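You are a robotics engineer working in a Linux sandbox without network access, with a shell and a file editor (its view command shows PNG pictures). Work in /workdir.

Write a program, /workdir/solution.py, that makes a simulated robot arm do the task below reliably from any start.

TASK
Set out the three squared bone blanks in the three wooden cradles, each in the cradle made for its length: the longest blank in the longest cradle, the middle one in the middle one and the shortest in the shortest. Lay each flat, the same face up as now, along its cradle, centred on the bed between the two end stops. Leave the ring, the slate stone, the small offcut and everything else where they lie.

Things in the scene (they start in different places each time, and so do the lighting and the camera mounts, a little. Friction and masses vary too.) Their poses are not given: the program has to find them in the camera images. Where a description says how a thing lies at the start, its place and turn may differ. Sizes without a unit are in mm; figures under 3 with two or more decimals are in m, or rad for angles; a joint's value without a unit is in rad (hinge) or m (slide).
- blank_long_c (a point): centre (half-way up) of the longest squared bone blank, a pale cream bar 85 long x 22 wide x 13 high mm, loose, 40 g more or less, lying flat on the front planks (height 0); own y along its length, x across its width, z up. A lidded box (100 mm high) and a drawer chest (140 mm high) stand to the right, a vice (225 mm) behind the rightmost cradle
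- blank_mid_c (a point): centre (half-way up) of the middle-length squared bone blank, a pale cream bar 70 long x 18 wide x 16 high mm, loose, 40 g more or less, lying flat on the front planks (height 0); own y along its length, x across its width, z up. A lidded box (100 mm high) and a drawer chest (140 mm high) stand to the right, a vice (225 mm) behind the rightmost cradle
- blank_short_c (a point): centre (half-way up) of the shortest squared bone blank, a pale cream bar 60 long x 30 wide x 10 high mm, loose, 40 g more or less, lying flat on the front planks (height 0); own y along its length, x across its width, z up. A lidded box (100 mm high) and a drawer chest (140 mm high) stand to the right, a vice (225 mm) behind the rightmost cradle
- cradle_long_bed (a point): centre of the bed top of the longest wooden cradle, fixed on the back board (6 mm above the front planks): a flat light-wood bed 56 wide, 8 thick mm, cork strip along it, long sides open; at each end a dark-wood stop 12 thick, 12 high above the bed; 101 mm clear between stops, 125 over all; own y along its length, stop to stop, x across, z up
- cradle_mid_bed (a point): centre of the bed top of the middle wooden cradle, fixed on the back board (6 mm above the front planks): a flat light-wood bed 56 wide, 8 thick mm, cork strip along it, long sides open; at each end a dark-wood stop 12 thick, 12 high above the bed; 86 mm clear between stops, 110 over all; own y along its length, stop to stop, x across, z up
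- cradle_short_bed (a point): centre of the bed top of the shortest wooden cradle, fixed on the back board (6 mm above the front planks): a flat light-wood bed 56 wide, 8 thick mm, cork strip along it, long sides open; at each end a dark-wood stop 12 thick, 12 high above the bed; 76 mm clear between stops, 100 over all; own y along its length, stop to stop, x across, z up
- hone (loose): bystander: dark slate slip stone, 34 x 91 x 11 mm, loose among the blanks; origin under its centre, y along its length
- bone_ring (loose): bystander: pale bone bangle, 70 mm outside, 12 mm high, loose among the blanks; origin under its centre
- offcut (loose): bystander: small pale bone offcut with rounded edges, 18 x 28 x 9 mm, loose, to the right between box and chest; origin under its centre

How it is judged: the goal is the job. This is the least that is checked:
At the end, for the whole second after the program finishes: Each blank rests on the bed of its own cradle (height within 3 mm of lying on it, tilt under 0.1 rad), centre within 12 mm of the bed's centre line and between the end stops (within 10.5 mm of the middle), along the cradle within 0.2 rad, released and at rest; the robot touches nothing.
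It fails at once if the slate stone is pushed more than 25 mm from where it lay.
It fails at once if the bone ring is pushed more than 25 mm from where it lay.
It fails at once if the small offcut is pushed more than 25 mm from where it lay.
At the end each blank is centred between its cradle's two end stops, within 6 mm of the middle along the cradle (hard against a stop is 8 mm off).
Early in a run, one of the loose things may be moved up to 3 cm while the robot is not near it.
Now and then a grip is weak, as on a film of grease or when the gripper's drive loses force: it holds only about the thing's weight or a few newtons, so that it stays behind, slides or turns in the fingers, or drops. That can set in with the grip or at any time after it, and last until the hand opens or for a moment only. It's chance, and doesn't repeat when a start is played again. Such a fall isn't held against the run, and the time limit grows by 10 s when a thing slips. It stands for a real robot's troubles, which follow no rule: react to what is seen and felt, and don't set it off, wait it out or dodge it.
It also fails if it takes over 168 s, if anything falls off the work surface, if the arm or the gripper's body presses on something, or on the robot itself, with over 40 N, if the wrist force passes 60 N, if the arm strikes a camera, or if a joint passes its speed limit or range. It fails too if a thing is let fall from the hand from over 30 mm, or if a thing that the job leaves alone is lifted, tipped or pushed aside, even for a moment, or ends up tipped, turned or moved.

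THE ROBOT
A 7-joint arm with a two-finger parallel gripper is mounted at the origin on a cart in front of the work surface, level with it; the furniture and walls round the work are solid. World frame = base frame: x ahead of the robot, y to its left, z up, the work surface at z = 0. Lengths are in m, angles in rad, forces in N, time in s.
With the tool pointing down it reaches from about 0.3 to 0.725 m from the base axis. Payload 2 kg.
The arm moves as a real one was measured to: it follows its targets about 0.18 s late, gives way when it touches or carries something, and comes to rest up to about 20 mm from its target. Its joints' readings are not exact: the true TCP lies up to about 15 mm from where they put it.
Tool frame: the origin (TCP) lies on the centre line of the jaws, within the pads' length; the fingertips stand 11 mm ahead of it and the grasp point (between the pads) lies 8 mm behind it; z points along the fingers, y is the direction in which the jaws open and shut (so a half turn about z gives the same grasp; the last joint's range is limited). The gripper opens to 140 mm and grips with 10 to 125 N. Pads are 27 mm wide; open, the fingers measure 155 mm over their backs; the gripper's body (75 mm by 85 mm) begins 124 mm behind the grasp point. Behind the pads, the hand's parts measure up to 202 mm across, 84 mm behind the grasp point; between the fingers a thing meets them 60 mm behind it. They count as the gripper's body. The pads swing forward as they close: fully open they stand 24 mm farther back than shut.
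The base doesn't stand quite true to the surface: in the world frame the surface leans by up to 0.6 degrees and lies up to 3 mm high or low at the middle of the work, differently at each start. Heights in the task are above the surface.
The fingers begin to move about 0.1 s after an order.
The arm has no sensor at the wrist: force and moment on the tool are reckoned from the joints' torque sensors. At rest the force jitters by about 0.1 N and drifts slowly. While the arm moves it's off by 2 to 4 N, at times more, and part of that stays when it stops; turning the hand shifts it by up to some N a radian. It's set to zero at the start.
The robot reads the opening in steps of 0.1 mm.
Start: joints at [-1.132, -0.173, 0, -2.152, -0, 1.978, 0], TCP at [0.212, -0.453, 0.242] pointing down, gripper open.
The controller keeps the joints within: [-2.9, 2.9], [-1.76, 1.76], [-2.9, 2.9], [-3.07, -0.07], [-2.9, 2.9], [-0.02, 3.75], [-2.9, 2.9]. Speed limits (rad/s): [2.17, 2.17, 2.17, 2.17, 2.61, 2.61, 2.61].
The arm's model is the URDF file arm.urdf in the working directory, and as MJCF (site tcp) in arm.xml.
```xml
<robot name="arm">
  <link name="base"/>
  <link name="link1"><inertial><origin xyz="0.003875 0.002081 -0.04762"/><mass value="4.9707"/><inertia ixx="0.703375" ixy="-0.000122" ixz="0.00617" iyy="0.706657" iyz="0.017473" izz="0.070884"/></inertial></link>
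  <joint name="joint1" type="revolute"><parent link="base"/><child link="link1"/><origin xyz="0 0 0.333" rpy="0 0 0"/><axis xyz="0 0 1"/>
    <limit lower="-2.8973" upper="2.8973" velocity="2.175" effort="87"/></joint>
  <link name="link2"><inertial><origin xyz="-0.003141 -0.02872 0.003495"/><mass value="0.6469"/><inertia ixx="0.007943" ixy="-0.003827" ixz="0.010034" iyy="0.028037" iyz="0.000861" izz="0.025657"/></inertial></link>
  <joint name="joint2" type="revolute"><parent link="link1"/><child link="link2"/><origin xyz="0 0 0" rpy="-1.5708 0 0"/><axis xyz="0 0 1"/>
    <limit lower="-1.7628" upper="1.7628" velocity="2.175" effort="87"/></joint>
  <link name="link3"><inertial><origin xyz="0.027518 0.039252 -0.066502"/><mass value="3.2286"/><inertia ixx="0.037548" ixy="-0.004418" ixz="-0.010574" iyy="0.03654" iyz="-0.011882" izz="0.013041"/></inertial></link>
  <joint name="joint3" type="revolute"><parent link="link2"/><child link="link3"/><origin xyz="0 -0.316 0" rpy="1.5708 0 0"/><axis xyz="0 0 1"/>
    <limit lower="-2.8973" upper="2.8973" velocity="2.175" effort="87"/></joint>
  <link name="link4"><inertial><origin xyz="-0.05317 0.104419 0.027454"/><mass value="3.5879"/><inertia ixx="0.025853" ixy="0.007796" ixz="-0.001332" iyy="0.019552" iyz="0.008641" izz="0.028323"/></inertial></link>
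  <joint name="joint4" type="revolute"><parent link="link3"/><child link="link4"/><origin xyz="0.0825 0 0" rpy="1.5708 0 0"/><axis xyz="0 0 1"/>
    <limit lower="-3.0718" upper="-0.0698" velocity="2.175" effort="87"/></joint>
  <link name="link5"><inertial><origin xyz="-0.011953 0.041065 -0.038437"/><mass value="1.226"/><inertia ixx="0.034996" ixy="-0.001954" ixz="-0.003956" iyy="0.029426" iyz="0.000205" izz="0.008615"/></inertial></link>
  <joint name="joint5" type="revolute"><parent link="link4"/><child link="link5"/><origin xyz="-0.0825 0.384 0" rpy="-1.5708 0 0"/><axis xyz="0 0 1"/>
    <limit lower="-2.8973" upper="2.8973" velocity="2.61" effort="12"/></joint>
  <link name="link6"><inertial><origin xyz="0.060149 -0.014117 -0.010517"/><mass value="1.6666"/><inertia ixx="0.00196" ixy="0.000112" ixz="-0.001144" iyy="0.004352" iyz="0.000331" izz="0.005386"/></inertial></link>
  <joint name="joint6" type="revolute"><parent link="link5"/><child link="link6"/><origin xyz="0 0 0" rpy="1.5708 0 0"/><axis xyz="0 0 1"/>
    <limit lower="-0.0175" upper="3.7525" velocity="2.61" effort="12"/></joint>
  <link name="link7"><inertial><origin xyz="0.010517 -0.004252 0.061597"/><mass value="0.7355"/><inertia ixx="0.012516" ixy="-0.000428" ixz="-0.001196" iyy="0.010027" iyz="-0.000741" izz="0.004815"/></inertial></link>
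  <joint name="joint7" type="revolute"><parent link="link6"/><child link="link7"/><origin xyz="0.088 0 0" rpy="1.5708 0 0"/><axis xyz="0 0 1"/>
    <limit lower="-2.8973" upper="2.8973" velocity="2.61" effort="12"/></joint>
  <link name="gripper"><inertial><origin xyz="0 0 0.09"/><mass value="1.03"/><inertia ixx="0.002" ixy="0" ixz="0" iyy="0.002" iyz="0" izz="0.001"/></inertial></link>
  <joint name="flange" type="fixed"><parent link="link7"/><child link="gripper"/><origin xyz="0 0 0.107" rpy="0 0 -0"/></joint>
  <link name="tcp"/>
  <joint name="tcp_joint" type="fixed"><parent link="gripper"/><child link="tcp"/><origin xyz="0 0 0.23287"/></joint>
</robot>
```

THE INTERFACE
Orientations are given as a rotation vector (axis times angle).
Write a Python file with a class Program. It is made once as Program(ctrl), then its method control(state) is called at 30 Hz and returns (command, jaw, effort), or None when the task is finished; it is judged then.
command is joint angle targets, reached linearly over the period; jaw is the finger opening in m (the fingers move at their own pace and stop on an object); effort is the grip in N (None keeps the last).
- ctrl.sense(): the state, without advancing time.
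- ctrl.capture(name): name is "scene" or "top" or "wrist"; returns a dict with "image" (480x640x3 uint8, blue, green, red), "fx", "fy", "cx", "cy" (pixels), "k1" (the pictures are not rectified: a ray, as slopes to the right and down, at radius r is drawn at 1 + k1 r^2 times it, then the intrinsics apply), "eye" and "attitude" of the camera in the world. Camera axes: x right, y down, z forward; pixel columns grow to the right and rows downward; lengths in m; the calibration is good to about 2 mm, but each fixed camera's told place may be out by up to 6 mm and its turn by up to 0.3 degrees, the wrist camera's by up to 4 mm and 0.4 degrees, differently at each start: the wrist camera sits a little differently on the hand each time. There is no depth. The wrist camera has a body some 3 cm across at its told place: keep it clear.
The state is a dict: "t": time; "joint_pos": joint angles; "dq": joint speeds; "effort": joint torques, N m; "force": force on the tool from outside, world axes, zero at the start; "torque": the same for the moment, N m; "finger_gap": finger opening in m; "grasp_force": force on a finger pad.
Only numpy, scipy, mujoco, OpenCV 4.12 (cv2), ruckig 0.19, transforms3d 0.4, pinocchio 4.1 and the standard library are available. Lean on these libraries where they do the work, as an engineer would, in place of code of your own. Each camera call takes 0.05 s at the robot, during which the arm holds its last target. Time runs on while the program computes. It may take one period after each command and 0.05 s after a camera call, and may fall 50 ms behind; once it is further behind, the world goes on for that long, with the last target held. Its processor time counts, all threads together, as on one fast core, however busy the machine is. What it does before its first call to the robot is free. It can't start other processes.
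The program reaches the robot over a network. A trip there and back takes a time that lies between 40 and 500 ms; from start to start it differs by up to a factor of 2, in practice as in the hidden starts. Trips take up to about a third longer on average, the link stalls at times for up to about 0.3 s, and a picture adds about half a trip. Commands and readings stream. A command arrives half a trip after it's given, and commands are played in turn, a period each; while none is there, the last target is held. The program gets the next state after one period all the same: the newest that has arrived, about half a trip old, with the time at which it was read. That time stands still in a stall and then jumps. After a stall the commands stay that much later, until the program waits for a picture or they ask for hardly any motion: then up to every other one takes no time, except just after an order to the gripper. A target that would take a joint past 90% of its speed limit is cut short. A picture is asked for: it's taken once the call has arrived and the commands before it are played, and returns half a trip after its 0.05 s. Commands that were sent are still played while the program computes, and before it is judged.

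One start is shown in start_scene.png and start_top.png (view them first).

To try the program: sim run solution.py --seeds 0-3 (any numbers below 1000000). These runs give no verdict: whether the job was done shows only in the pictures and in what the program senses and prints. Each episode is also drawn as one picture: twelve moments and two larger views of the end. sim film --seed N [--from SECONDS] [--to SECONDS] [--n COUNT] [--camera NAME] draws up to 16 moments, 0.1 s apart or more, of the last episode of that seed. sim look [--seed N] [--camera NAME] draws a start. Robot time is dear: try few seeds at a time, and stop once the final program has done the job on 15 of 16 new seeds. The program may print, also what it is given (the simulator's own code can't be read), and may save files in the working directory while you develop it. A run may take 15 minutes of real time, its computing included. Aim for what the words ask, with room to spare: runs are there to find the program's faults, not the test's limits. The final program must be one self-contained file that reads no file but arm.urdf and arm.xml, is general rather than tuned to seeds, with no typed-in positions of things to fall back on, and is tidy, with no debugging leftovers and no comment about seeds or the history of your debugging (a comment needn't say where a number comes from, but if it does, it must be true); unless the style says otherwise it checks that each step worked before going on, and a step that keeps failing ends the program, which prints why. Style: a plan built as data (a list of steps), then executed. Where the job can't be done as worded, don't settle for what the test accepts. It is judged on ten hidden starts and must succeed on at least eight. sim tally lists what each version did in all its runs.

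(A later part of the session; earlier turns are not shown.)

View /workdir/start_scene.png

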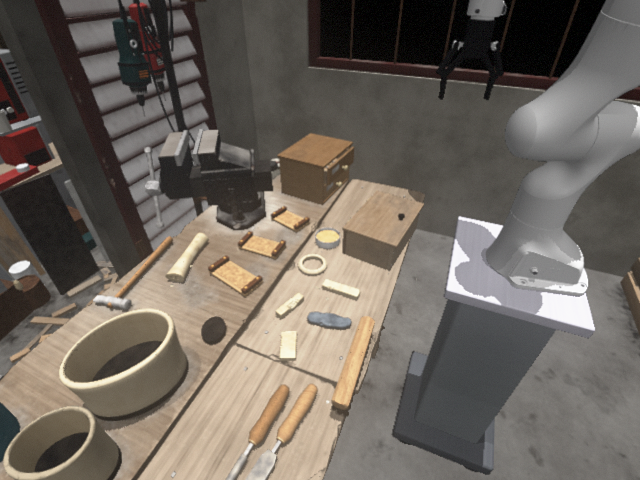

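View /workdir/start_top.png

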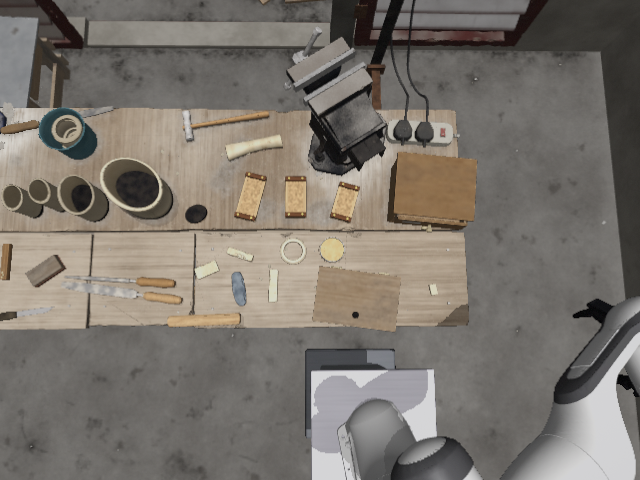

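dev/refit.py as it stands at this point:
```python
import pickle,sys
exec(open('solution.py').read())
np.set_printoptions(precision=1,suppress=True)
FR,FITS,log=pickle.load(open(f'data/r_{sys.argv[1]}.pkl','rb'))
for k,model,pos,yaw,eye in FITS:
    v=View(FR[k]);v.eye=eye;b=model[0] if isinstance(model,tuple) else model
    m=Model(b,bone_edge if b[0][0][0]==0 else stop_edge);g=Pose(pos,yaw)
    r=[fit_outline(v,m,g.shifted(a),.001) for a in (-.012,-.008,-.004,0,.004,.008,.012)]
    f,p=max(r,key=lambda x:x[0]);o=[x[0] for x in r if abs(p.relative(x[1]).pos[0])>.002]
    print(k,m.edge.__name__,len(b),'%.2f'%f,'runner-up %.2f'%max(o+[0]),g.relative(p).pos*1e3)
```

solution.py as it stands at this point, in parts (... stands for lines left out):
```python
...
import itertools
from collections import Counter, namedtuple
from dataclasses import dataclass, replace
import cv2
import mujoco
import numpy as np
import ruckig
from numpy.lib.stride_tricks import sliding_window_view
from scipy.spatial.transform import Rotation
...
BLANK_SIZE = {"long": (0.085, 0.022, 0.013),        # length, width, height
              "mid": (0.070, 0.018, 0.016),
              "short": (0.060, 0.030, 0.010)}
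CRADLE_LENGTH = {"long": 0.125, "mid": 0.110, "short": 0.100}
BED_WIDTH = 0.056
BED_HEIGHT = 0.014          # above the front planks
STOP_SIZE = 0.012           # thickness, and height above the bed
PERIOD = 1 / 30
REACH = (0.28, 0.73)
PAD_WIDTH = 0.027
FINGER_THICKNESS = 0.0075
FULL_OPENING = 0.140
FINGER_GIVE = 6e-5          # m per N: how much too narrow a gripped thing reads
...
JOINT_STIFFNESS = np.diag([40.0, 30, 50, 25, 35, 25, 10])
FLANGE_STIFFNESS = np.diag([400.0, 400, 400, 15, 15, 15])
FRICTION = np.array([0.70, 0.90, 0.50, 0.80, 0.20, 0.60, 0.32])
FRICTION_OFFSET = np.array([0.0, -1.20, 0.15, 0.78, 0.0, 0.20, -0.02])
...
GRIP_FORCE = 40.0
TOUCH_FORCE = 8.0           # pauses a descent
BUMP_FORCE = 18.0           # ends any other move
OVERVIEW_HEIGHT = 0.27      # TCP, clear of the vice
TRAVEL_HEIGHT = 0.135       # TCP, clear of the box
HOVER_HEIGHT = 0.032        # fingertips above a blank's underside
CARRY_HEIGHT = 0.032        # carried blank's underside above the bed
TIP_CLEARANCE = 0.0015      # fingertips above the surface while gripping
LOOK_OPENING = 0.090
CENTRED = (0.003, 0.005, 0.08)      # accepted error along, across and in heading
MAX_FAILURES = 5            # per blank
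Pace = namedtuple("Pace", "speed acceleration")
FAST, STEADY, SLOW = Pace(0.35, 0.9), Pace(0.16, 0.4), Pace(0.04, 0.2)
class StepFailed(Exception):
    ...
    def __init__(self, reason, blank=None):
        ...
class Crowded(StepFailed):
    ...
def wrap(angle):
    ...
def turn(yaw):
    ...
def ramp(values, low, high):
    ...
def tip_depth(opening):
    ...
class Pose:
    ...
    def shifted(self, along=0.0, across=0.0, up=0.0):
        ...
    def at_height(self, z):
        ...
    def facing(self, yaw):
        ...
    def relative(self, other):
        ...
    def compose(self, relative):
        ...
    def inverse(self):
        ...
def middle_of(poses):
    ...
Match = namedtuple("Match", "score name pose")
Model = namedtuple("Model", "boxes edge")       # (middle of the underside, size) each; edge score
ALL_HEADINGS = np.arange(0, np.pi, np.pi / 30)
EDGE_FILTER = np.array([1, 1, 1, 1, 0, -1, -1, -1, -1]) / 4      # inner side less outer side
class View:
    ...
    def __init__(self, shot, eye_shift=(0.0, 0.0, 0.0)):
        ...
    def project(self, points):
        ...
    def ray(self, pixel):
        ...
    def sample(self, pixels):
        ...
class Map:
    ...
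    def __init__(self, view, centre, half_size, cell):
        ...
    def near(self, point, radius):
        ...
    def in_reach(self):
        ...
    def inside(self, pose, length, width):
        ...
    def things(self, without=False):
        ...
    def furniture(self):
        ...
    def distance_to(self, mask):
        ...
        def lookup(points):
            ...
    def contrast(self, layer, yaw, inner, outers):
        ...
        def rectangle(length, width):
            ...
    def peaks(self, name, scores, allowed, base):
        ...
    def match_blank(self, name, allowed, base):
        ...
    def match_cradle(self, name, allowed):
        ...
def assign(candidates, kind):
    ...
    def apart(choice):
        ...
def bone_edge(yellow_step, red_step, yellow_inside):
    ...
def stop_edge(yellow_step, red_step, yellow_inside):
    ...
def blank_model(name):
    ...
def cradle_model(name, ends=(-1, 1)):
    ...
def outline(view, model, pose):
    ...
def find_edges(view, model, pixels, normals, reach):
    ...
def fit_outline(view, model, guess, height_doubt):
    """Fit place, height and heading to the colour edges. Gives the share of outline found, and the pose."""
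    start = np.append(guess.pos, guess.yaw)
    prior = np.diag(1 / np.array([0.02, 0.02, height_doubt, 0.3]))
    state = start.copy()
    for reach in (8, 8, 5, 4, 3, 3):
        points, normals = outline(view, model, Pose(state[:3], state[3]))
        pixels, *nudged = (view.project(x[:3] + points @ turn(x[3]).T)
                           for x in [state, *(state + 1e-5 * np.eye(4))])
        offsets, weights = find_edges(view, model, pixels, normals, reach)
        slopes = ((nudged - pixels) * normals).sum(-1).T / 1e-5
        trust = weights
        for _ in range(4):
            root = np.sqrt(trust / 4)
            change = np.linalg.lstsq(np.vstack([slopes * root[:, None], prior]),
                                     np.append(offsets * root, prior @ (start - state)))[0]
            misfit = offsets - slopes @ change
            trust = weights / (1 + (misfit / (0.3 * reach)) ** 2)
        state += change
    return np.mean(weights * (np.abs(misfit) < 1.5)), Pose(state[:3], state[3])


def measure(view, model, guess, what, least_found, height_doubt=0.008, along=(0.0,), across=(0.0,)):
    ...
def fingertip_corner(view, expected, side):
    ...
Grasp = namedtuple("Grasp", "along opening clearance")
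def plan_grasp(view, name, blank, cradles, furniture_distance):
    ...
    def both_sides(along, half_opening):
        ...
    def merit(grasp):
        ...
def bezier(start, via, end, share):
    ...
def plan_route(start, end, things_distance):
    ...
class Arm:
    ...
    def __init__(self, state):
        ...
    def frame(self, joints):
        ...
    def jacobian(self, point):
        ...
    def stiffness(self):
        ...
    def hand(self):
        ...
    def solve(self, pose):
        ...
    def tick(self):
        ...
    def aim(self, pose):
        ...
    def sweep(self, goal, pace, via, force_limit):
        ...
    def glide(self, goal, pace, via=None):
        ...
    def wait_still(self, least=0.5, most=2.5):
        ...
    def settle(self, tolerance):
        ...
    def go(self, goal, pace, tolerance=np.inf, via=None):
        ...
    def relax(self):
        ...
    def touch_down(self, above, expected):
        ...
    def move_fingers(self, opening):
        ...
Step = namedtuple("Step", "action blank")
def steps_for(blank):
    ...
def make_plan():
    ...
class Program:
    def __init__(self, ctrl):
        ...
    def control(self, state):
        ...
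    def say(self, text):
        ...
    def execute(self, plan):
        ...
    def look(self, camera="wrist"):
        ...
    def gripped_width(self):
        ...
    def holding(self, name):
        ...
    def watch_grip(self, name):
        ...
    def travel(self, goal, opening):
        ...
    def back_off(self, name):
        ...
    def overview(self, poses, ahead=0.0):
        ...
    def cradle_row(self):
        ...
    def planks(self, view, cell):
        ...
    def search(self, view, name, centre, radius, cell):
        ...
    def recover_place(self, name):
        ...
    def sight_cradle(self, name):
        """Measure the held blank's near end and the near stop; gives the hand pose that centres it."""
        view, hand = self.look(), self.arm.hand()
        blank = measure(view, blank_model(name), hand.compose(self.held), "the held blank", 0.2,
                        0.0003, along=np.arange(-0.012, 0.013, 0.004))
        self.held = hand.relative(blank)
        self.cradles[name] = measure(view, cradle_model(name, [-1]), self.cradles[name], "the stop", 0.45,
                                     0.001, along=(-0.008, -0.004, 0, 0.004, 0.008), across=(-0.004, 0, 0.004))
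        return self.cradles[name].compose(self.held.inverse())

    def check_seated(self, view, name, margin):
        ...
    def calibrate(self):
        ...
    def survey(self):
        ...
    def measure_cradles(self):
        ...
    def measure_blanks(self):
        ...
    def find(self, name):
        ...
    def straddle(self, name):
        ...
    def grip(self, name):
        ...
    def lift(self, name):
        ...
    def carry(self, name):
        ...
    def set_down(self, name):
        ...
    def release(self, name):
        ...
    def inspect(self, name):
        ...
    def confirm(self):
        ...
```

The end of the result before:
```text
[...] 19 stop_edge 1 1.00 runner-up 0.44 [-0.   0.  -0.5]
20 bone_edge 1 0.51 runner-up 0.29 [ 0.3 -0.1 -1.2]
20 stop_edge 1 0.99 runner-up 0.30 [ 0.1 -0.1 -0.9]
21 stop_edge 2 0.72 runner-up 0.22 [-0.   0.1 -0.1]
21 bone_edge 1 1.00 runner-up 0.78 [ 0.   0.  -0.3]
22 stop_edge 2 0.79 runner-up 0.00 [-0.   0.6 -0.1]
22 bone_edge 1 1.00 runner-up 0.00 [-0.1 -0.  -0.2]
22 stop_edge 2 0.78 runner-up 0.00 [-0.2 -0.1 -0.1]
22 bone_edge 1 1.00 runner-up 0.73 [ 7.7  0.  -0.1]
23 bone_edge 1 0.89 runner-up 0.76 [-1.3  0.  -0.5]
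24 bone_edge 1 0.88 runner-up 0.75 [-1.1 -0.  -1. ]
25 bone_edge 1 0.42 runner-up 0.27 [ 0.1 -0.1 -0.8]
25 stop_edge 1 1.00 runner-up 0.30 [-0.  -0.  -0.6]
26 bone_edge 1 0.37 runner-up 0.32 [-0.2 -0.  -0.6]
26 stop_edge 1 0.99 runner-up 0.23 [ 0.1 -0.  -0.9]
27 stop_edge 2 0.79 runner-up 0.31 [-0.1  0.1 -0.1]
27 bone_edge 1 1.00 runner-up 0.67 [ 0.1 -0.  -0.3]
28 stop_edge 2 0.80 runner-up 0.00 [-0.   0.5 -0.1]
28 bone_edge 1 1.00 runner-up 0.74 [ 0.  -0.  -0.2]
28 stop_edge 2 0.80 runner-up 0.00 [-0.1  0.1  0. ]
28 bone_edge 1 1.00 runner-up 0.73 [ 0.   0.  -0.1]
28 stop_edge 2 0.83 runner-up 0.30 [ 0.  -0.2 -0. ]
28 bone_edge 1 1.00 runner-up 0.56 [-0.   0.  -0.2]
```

```bash
cd /workdir; python - <<'E'
exec(open('dev/ed.py').read())
rep('''    return np.mean(weights * (np.abs(misfit) < 1.5)), Pose(state[:3], state[3])
''','''    found = weights * (np.abs(misfit) < 1.5)
    along, across = np.abs(slopes[:, :2] @ turn(state[3])[:2, :2]).T
    share = (np.average(found, weights=along) + np.average(found, weights=across)) / 2
    return share, Pose(state[:3], state[3])
''')
rep('''    """Fit place, height and heading to the colour edges. Gives the share of outline found, and the pose."""''','''    """Fit place, height and heading to the colour edges.

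    Gives the share of the outline that was found (ends and sides count alike) and the pose.
    """''')
rep('''"the held blank", 0.2,''','''"the held blank", 0.3,''')
rep('''0.001, along=(-0.008''','''0.0003, along=(-0.008''')
save()
E
python dev/refit.py 175414 | awk '{print $1,$2,$3,$4,$6}' | paste - - -; sim run dev/dbg.py --seeds 24,20,18 > o.txt; grep -v settle o.txt
```

```text
2 stop_edge 2 0.89 0.41	2 stop_edge 2 0.89 0.47	2 stop_edge 2 0.90 0.33
4 bone_edge 1 1.00 0.57	5 bone_edge 1 0.98 0.50	6 bone_edge 1 0.63 0.17
6 stop_edge 1 1.00 0.19	7 bone_edge 1 0.63 0.44	7 stop_edge 1 0.96 0.19
8 bone_edge 1 0.63 0.36	8 stop_edge 1 0.91 0.38	9 stop_edge 2 0.89 0.48
9 bone_edge 1 1.00 0.69	10 bone_edge 1 0.98 0.43	11 bone_edge 1 0.97 0.46
12 bone_edge 1 0.69 0.53	12 stop_edge 1 1.00 0.34	13 bone_edge 1 0.53 0.47
13 stop_edge 1 1.00 0.38	14 bone_edge 1 0.69 0.36	14 stop_edge 1 1.00 0.43
15 bone_edge 1 0.60 0.39	15 stop_edge 1 1.00 0.38	16 stop_edge 2 0.89 0.55
16 bone_edge 1 1.00 0.00	17 bone_edge 1 1.00 0.43	18 bone_edge 1 1.00 0.54
19 bone_edge 1 0.63 0.31	19 stop_edge 1 1.00 0.47	20 bone_edge 1 0.63 0.33
20 stop_edge 1 0.99 0.25	21 stop_edge 2 0.85 0.42	21 bone_edge 1 1.00 0.70
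22 stop_edge 2 0.89 0.00	22 bone_edge 1 1.00 0.00	22 stop_edge 2 0.88 0.00
22 bone_edge 1 1.00 0.62	23 bone_edge 1 0.75 0.63	24 bone_edge 1 0.74 0.62
25 bone_edge 1 0.58 0.31	25 stop_edge 1 1.00 0.22	26 bone_edge 1 0.47 0.37
26 stop_edge 1 0.99 0.20	27 stop_edge 2 0.89 0.53	27 bone_edge 1 1.00 0.42
28 stop_edge 2 0.89 0.00	28 bone_edge 1 1.00 0.48	28 stop_edge 2 0.89 0.00
28 bone_edge 1 1.00 0.45	28 stop_edge 2 0.91 0.34	28 bone_edge 1 1.00 0.40
seed 24: ran (94.42 s, 3.79 s of it while the program computed)
  peaks (forces smoothed over 0.04 s; joint_speed as a share of its limit): {'wrist_N': 12.26, 'joint_speed': 0.8}
  printed:
       0.0 s  > calibrate () gap 140.1 F 0
       0.0 s  > survey () gap 140.1 F 0
       1.1 s  > measure_cradles () gap 140.1 F 0
            fit the long cradle 0.64 d [-0.4 -1.1  7. ] -0.018 z 21.0
            fit the mid cradle 0.87 d [-1.1  0.9  7.2] 0.033 z 21.2
            fit the short cradle 0.88 d [-1.6 -0.8  5.9] -0.048 z 19.9
       6.5 s  > measure_blanks () gap 140.1 F 0
       9.6 s  > find ('long',) gap 140.1 F 0
            fit the blank 0.96 d [-1.4  0.3  3.5] 0.024 z 3.5
            grasp [ 0. 38.  8.]
      12.4 s  > straddle ('long',) gap 90.0 F 0
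            fit the blank 1.00 d [-1.4  1.8  0.5] 0.001 z 4.0
            touch 1.1 vs expected; miss [-0.2 -0.4  7.1] F [-1.2 -0.2  5.8]
      18.3 s  > grip ('long',) gap 38.0 F 3
      21.5 s  > lift ('long',) gap 19.5 F 42
      23.3 s  > carry ('long',) gap 19.5 F 42
      27.7 s  > set_down ('long',) gap 19.5 F 42
            fit the held blank 0.57 d [-2.6  0.4 -0.1] 0.001 z 51.9
            fit the stop 0.79 d [-6.4  5.1 -0.1] 0.013 z 20.9
            touch 0.1 vs expected; miss [0.4 0.5 6.1] F [-0.7 -0.8  4.9]
            fit the held blank 0.59 d [-0.   0.1 -0.1] 0.005 z 20.9
            fit the stop 0.61 d [-0.3  1.  -0.1] 0.002 z 20.9
      32.1 s  > release ('long',) gap 19.5 F 43
      34.0 s  > inspect ('long',) gap 38.0 F 0
            fit the cradle 0.91 d [ 1.5 -2.7 -1.7] -0.007 z 19.2
            fit the blank on its bed 0.95 d [ 0.6 -0.6 -0. ] 0.001 z 19.2
      36.2 s  long blank lies +0.6 mm along, -0.6 mm across, +0.001 rad from centred
      36.2 s  > find ('mid',) gap 90.0 F 0
            fit the blank 0.99 d [-1.8 -0.4 -3.5] 0.015 z -3.5
            grasp [ 0. 34.  8.]
      38.9 s  > straddle ('mid',) gap 90.0 F 0
            fit the blank 0.96 d [-0.7  2.5  1.6] -0.001 z -1.9
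            touch 4.5 vs expected; miss [ 0.  -0.2 10.5] F [-6.2 -0.   8.8]
      44.8 s  > grip ('mid',) gap 34.1 F 4
      48.1 s  > lift ('mid',) gap 15.6 F 42
      50.1 s  > carry ('mid',) gap 15.6 F 42
      54.3 s  > set_down ('mid',) gap 15.6 F 42
            fit the held blank 0.45 d [-2.8  0.5 -0.1] 0.008 z 52.4
            fit the stop 1.00 d [-3.4  3.9 -0.1] 0.008 z 21.1
            touch 1.5 vs expected; miss [0.5 0.1 7.5] F [-1.5 -1.   4.1]
            fit the held blank 0.43 d [ 0.   0.1 -0. ] 0.007 z 22.6
            fit the stop 0.53 d [-0.4  0.8 -0.1] -0.000 z 22.6
      58.7 s  > release ('mid',) gap 15.6 F 42
      60.6 s  > inspect ('mid',) gap 34.1 F 0
            fit the cradle 0.80 d [ 1.5 -2.6 -1.3] -0.004 z 21.2
            fit the blank on its bed 1.00 d [ 0.2 -0.9 -0. ] -0.001 z 21.2
      62.8 s  mid blank lies +0.2 mm along, -0.9 mm across, -0.001 rad from centred
      62.8 s  > find ('short',) gap 90.0 F 0
            fit the blank 0.99 d [-0.2  0.4 -3. ] -0.020 z -3.0
            grasp [ 0. 46.  8.]
      66.0 s  > straddle ('short',) gap 90.0 F 0
            fit the blank 0.98 d [-1.4 -1.2  1.7] 0.005 z -1.3
            touch 5.4 vs expected; miss [ 1.2 -0.9 11.4] F [-1.2 -2.8 10.3]
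      72.0 s  > grip ('short',) gap 45.9 F 5
      75.6 s  > lift ('short',) gap 27.5 F 41
      77.6 s  > carry ('short',) gap 27.5 F 41
      81.0 s  > set_down ('short',) gap 27.5 F 41
            fit the held blank 0.41 d [-1.3  0.5 -0.1] 0.013 z 50.6
            fit the stop 1.00 d [-2.1  4.6 -0.1] 0.001 z 19.8
            touch 4.8 vs expected; miss [ 0.8  0.5 10.8] F [-1.1 -0.4  7.3]
            fit the held blank 0.51 d [ 0.   0.2 -0.1] 0.009 z 24.5
            fit the stop 0.53 d [-0.8  0.8 -0.1] 0.004 z 24.5
      85.6 s  > release ('short',) gap 27.5 F 41
      87.5 s  > inspect ('short',) gap 45.9 F 0
            fit the cradle 0.80 d [ 2.7 -1.8 -3.2] -0.004 z 21.3
            fit the blank on its bed 1.00 d [ 1.1 -0.5 -0.1] -0.009 z 21.3
      89.8 s  short blank lies +1.1 mm along, -0.5 mm across, -0.009 rad from centred
      89.8 s  > confirm () gap 90.0 F 0
            fit the cradle 0.74 d [ 6.2 -5.6 -0.1] -0.008 z 20.8
            fit the blank on its bed 0.92 d [ 0.3  0.1 -0. ] -0.020 z 20.8
      92.5 s  long blank lies +0.3 mm along, +0.1 mm across, -0.020 rad from centred
            fit the cradle 0.90 d [ 2.9 -5.1 -1. ] -0.010 z 21.5
            fit the blank on its bed 1.00 d [-0.  -0.9 -0. ] -0.004 z 21.5
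      92.5 s  mid blank lies -0.0 mm along, -0.9 mm across, -0.004 rad from centred
            fit the cradle 0.94 d [ 2.7 -6.2 -4.5] -0.005 z 20.0
            fit the blank on its bed 1.00 d [ 0.5 -0.8 -0. ] -0.007 z 20.0
      92.5 s  short blank lies +0.5 mm along, -0.8 mm across, -0.007 rad from centred
      92.5 s  done: each blank lies centred in its cradle
    eye shift [3.2 3.2 0.5] file 174263
seed 20: ran (93.0 s, 3.84 s of it while the program computed)
  peaks (forces smoothed over 0.04 s; joint_speed as a share of its limit): {'wrist_N': 13.1, 'joint_speed': 0.64}
  printed:
       0.0 s  > calibrate () gap 140.1 F 0
       0.0 s  > survey () gap 140.1 F 0
       1.0 s  > measure_cradles () gap 140.1 F 0
            fit the long cradle 0.64 d [-1.   0.5  4. ] 0.017 z 18.0
            fit the mid cradle 0.86 d [-1.2  1.   6.5] 0.025 z 20.5
            fit the short cradle 0.90 d [-1.2  2.9  7.8] -0.052 z 21.8
       6.4 s  > measure_blanks () gap 140.1 F 0
       9.3 s  > find ('long',) gap 140.1 F 0
            fit the blank 0.96 d [-0.9  0.2  2.1] 0.038 z 2.1
            grasp [ 0. 38.  8.]
      12.0 s  > straddle ('long',) gap 90.0 F 0
            fit the blank 0.96 d [-1.9  1.9  0.2] 0.001 z 2.4
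            touch 0.0 vs expected; miss [ 0.1 -0.8  6. ] F [-1.8 -1.4  6.2]
      18.0 s  > grip ('long',) gap 38.0 F 2
      21.1 s  > lift ('long',) gap 19.5 F 42
      22.9 s  > carry ('long',) gap 19.5 F 42
      26.0 s  > set_down ('long',) gap 19.5 F 42
            fit the held blank 0.76 d [-2.5 -0.3 -0.2] -0.010 z 48.7
            fit the stop 1.00 d [-3.1  4.  -0.1] -0.002 z 18.0
            touch 2.5 vs expected; miss [ 0.7 -0.1  8.5] F [-3.2 -0.8  4.4]
            fit the held blank 0.79 d [ 0.   0.1 -0.2] 0.002 z 20.3
            fit the stop 0.71 d [-0.8  0.7 -0.1] 0.003 z 20.4
      30.4 s  > release ('long',) gap 19.5 F 42
      32.4 s  > inspect ('long',) gap 38.0 F 0
            fit the cradle 0.89 d [ 3.  -1.7 -0.3] -0.006 z 20.2
            fit the blank on its bed 0.97 d [ 1.6 -0.2 -0. ] 0.009 z 20.1
      34.7 s  long blank lies +1.6 mm along, -0.2 mm across, +0.009 rad from centred
      34.7 s  > find ('mid',) gap 90.0 F 0
            fit the blank 1.00 d [-0.5 -0.1 -2.5] -0.050 z -2.5
            grasp [ 0. 34.  8.]
      38.2 s  > straddle ('mid',) gap 90.0 F 0
            fit the blank 0.98 d [1.3 2.  0.2] 0.001 z -2.3
            touch 3.4 vs expected; miss [-0.7 -0.4  9.4] F [ 0.4 -0.4  8.1]
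      44.1 s  > grip ('mid',) gap 33.9 F 4
      47.2 s  > lift ('mid',) gap 15.7 F 41
      49.1 s  > carry ('mid',) gap 15.7 F 41
      52.8 s  > set_down ('mid',) gap 15.7 F 41
            fit the held blank 0.70 d [-1.6 -1.  -0.1] -0.037 z 51.6
            fit the stop 0.89 d [-3.9  4.1 -0.1] 0.006 z 20.5
            touch 1.5 vs expected; miss [1.3 0.2 7.5] F [-1.9 -0.6  3.7]
            fit the held blank 0.77 d [-0.   0.3 -0.1] 0.008 z 21.9
            fit the stop 0.56 d [-0.6  1.  -0.1] 0.001 z 21.9
      57.2 s  > release ('mid',) gap 15.7 F 42
      59.3 s  > inspect ('mid',) gap 34.1 F 0
            fit the cradle 0.79 d [ 2.5 -2.4 -1.6] -0.003 z 20.3
            fit the blank on its bed 1.00 d [ 1.4  0.4 -0. ] 0.041 z 20.3
      61.4 s  mid blank lies +1.4 mm along, +0.4 mm across, +0.041 rad from centred
      61.4 s  > find ('short',) gap 90.0 F 0
            fit the blank 1.00 d [-1.1  0.2 -1.8] 0.045 z -1.8
            grasp [ 0. 46.  8.]
      64.3 s  > straddle ('short',) gap 90.0 F 0
            fit the blank 1.00 d [-2.3  1.6  0.1] 0.005 z -1.7
            touch 2.8 vs expected; miss [-0.  -0.5  8.8] F [ 0.  -2.1  9.2]
      70.3 s  > grip ('short',) gap 46.1 F 5
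      73.6 s  > lift ('short',) gap 27.5 F 41
      75.5 s  > carry ('short',) gap 27.5 F 41
      79.8 s  > set_down ('short',) gap 27.5 F 41
            fit the held blank 0.74 d [-2.8  0.  -0.2] -0.002 z 52.7
            fit the stop 0.84 d [-7.1  3.  -0.1] 0.011 z 21.7
            touch -0.6 vs expected; miss [0.4 0.2 5.4] F [-0.8 -1.5  2.6]
            fit the held blank 0.69 d [-0.2 -0.4 -0.2] -0.010 z 21.0
            fit the stop 0.64 d [-0.3  1.  -0.1] 0.001 z 21.0
      84.0 s  > release ('short',) gap 27.5 F 41
      85.8 s  > inspect ('short',) gap 45.9 F 0
            fit the cradle 0.75 d [ 2.  -2.8 -1.3] -0.004 z 19.7
            fit the blank on its bed 1.00 d [ 0.3 -0.7 -0. ] 0.002 z 19.7
      88.0 s  short blank lies +0.3 mm along, -0.7 mm across, +0.002 rad from centred
      88.0 s  > confirm () gap 90.0 F 0
            fit the cradle 0.66 d [ 3.4 -5.2 -0.7] -0.023 z 19.7
            fit the blank on its bed 1.00 d [ 1.5 -0.9 -0. ] 0.036 z 19.7
      91.1 s  long blank lies +1.5 mm along, -0.9 mm across, +0.036 rad from centred
            fit the cradle 0.89 d [ 4.1 -5.3 -1.2] -0.007 z 20.7
            fit the blank on its bed 1.00 d [ 1.3  0.5 -0. ] 0.044 z 20.7
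      91.1 s  mid blank lies +1.3 mm along, +0.5 mm across, +0.044 rad from centred
            fit the cradle 0.88 d [ 7.2 -4.   1.8] -0.016 z 22.8
            fit the blank on its bed 1.00 d [ 0.  -1.8 -0. ] -0.003 z 22.8
      91.1 s  short blank lies +0.0 mm along, -1.8 mm across, -0.003 rad from centred
      91.1 s  done: each blank lies centred in its cradle
    eye shift [-0.2 -0.6  1.8] file 179508
seed 18: ran (100.41 s, 4.29 s of it while the program computed)
  peaks (forces smoothed over 0.04 s; joint_speed as a share of its limit): {'wrist_N': 12.79, 'joint_speed': 0.75}
  printed:
       0.0 s  > calibrate () gap 140.1 F 0
       0.0 s  > survey () gap 140.1 F 0
       0.8 s  > measure_cradles () gap 140.1 F 0
            fit the long cradle 0.89 d [-3.4 -0.   8.5] 0.038 z 22.5
            fit the mid cradle 0.76 d [-0.5 -0.3  6.9] 0.022 z 20.9
            fit the short cradle 0.91 d [-0.7 -0.2  5.7] -0.008 z 19.7
       6.1 s  > measure_blanks () gap 140.1 F 0
       8.9 s  > find ('long',) gap 140.1 F 0
            fit the blank 0.96 d [-0.1  0.4  2.7] 0.000 z 2.7
            grasp [ 0. 38.  8.]
      12.0 s  > straddle ('long',) gap 90.0 F 0
            fit the blank 0.85 d [ 1.3  1.5 -0.6] 0.004 z 2.1
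            touch 2.1 vs expected; miss [-0.8 -0.4  8.1] F [-1.1 -2.6  5.5]
      17.7 s  > grip ('long',) gap 38.0 F 4
      20.6 s  > lift ('long',) gap 19.5 F 41
      22.4 s  > carry ('long',) gap 19.5 F 41
      26.4 s  > set_down ('long',) gap 19.5 F 41
            fit the held blank 0.57 d [-1.4  0.3 -0. ] -0.006 z 53.4
            fit the stop 1.00 d [-3.5  3.3 -0.1] 0.007 z 22.4
            touch 1.8 vs expected; miss [1.3 0.7 7.8] F [-1.9 -2.1  6.8]
            fit the held blank 0.64 d [ 0.  -0.  -0.1] 0.004 z 24.2
            fit the stop 0.59 d [-0.6  0.8 -0.1] 0.001 z 24.2
            touch 0.2 vs expected; miss [1.4 0.7 6.2] F [2.3 2.4 4.8]
            fit the held blank 0.60 d [-0.2  0.  -0.1] -0.000 z 24.3
            fit the stop 0.45 d [ 0.   0.1 -0.1] -0.000 z 24.3
      36.6 s  > release ('long',) gap 19.5 F 41
      38.6 s  > inspect ('long',) gap 38.0 F 0
            fit the cradle 0.89 d [ 2.1 -2.1 -1.5] -0.002 z 22.8
            fit the blank on its bed 0.97 d [ 0.9  0.8 -0. ] -0.009 z 22.8
      40.6 s  long blank lies +0.9 mm along, +0.8 mm across, -0.009 rad from centred
      40.6 s  > find ('mid',) gap 90.0 F 0
            fit the blank 1.00 d [-1.3 -0.1 -1.8] -0.014 z -1.8
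            grasp [ 0. 34.  8.]
      43.5 s  > straddle ('mid',) gap 90.0 F 0
            fit the blank 0.98 d [0.6 2.3 1.1] -0.003 z -0.7
            touch 3.6 vs expected; miss [-0.1 -0.4  9.6] F [-0.5 -3.3 10.8]
      49.1 s  > grip ('mid',) gap 34.1 F 5
      52.2 s  > lift ('mid',) gap 15.7 F 41
      53.9 s  > carry ('mid',) gap 15.7 F 41
      58.1 s  > set_down ('mid',) gap 15.7 F 41
            fit the held blank 0.52 d [-2.5  0.5 -0.1] 0.002 z 52.4
            fit the stop 1.00 d [-5.8  4.8 -0.1] 0.007 z 20.8
            touch 1.3 vs expected; miss [1.3 0.2 7.3] F [-3.9  0.9  2.4]
            fit the held blank 0.66 d [ 0.3 -0.  -0.1] 0.002 z 22.1
            fit the stop 0.78 d [-0.2  1.1 -0.1] 0.004 z 22.0
      62.1 s  > release ('mid',) gap 15.7 F 41
      64.0 s  > inspect ('mid',) gap 34.1 F 0
            fit the cradle 0.89 d [ 1.1 -2.6 -1.8] -0.003 z 20.3
            fit the blank on its bed 1.00 d [ 1.3 -0.9 -0. ] -0.009 z 20.3
      65.9 s  mid blank lies +1.3 mm along, -0.9 mm across, -0.009 rad from centred
      65.9 s  > find ('short',) gap 90.0 F 0
            fit the blank 1.00 d [-0.3 -0.3  0.9] 0.031 z 0.9
            grasp [ 0. 46.  8.]
      68.8 s  > straddle ('short',) gap 90.0 F 0
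            fit the blank 0.99 d [-2.1  0.5  0.1] 0.003 z 1.0
            touch 2.8 vs expected; miss [ 0.  -0.6  8.8] F [-3.1 -2.6  8.4]
      74.3 s  > grip ('short',) gap 45.9 F 4
      77.5 s  > lift ('short',) gap 27.5 F 41
      79.3 s  > carry ('short',) gap 27.5 F 41
      83.3 s  > set_down ('short',) gap 27.5 F 41
            fit the held blank 0.54 d [-2.5  0.5 -0.1] 0.011 z 50.8
            fit the stop 1.00 d [-2.5  4.4 -0.1] 0.004 z 19.6
            touch 3.8 vs expected; miss [1.  0.2 9.8] F [ 0.4 -1.   4.2]
            fit the held blank 0.50 d [ 0.1  0.1 -0.1] 0.004 z 23.3
            fit the stop 0.84 d [-1.   0.1 -0.1] -0.003 z 23.3
            touch 0.1 vs expected; miss [ 1.  -0.1  6.1] F [1.  0.7 4.6]
            fit the held blank 0.52 d [ 0.  -0.1 -0.1] -0.002 z 23.3
            fit the stop 0.69 d [ 0.   0.2 -0.1] 0.003 z 23.3
      92.2 s  > release ('short',) gap 27.5 F 41
      94.0 s  > inspect ('short',) gap 45.9 F 0
            fit the cradle 0.86 d [ 2.9 -1.1 -1.2] -0.004 z 22.1
            fit the blank on its bed 0.98 d [ 0.6 -0.9 -0. ] -0.017 z 22.0
      96.1 s  short blank lies +0.6 mm along, -0.9 mm across, -0.017 rad from centred
      96.1 s  > confirm () gap 90.0 F 0
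            fit the cradle 0.89 d [ 3.6 -4.8 -1. ] -0.004 z 23.3
            fit the blank on its bed 1.00 d [ 0.9  0.8 -0. ] -0.006 z 23.3
      98.6 s  long blank lies +0.9 mm along, +0.8 mm across, -0.006 rad from centred
            fit the cradle 0.99 d [ 5.6 -5.8 -1.1] -0.012 z 21.0
            fit the blank on its bed 0.92 d [ 1.5 -1.  -0. ] -0.013 z 21.0
      98.6 s  mid blank lies +1.5 mm along, -1.0 mm across, -0.013 rad from centred
            fit the cradle 0.94 d [ 3.4 -5.  -3.9] -0.005 z 19.4
            fit the blank on its bed 1.00 d [ 0.5 -1.4 -0. ] -0.011 z 19.4
      98.6 s  short blank lies +0.5 mm along, -1.4 mm across, -0.011 rad from centred
      98.6 s  done: each blank lies centred in its cradle
    eye shift [-0.6 -3.1  2.7] file 172621
seed 18 drawn, picture: /workdir/pics/film_7_18.png
seed 20 drawn, picture: /workdir/pics/film_7_20.png
seed 24 drawn, picture: /workdir/pics/film_7_24.png
3 run
```

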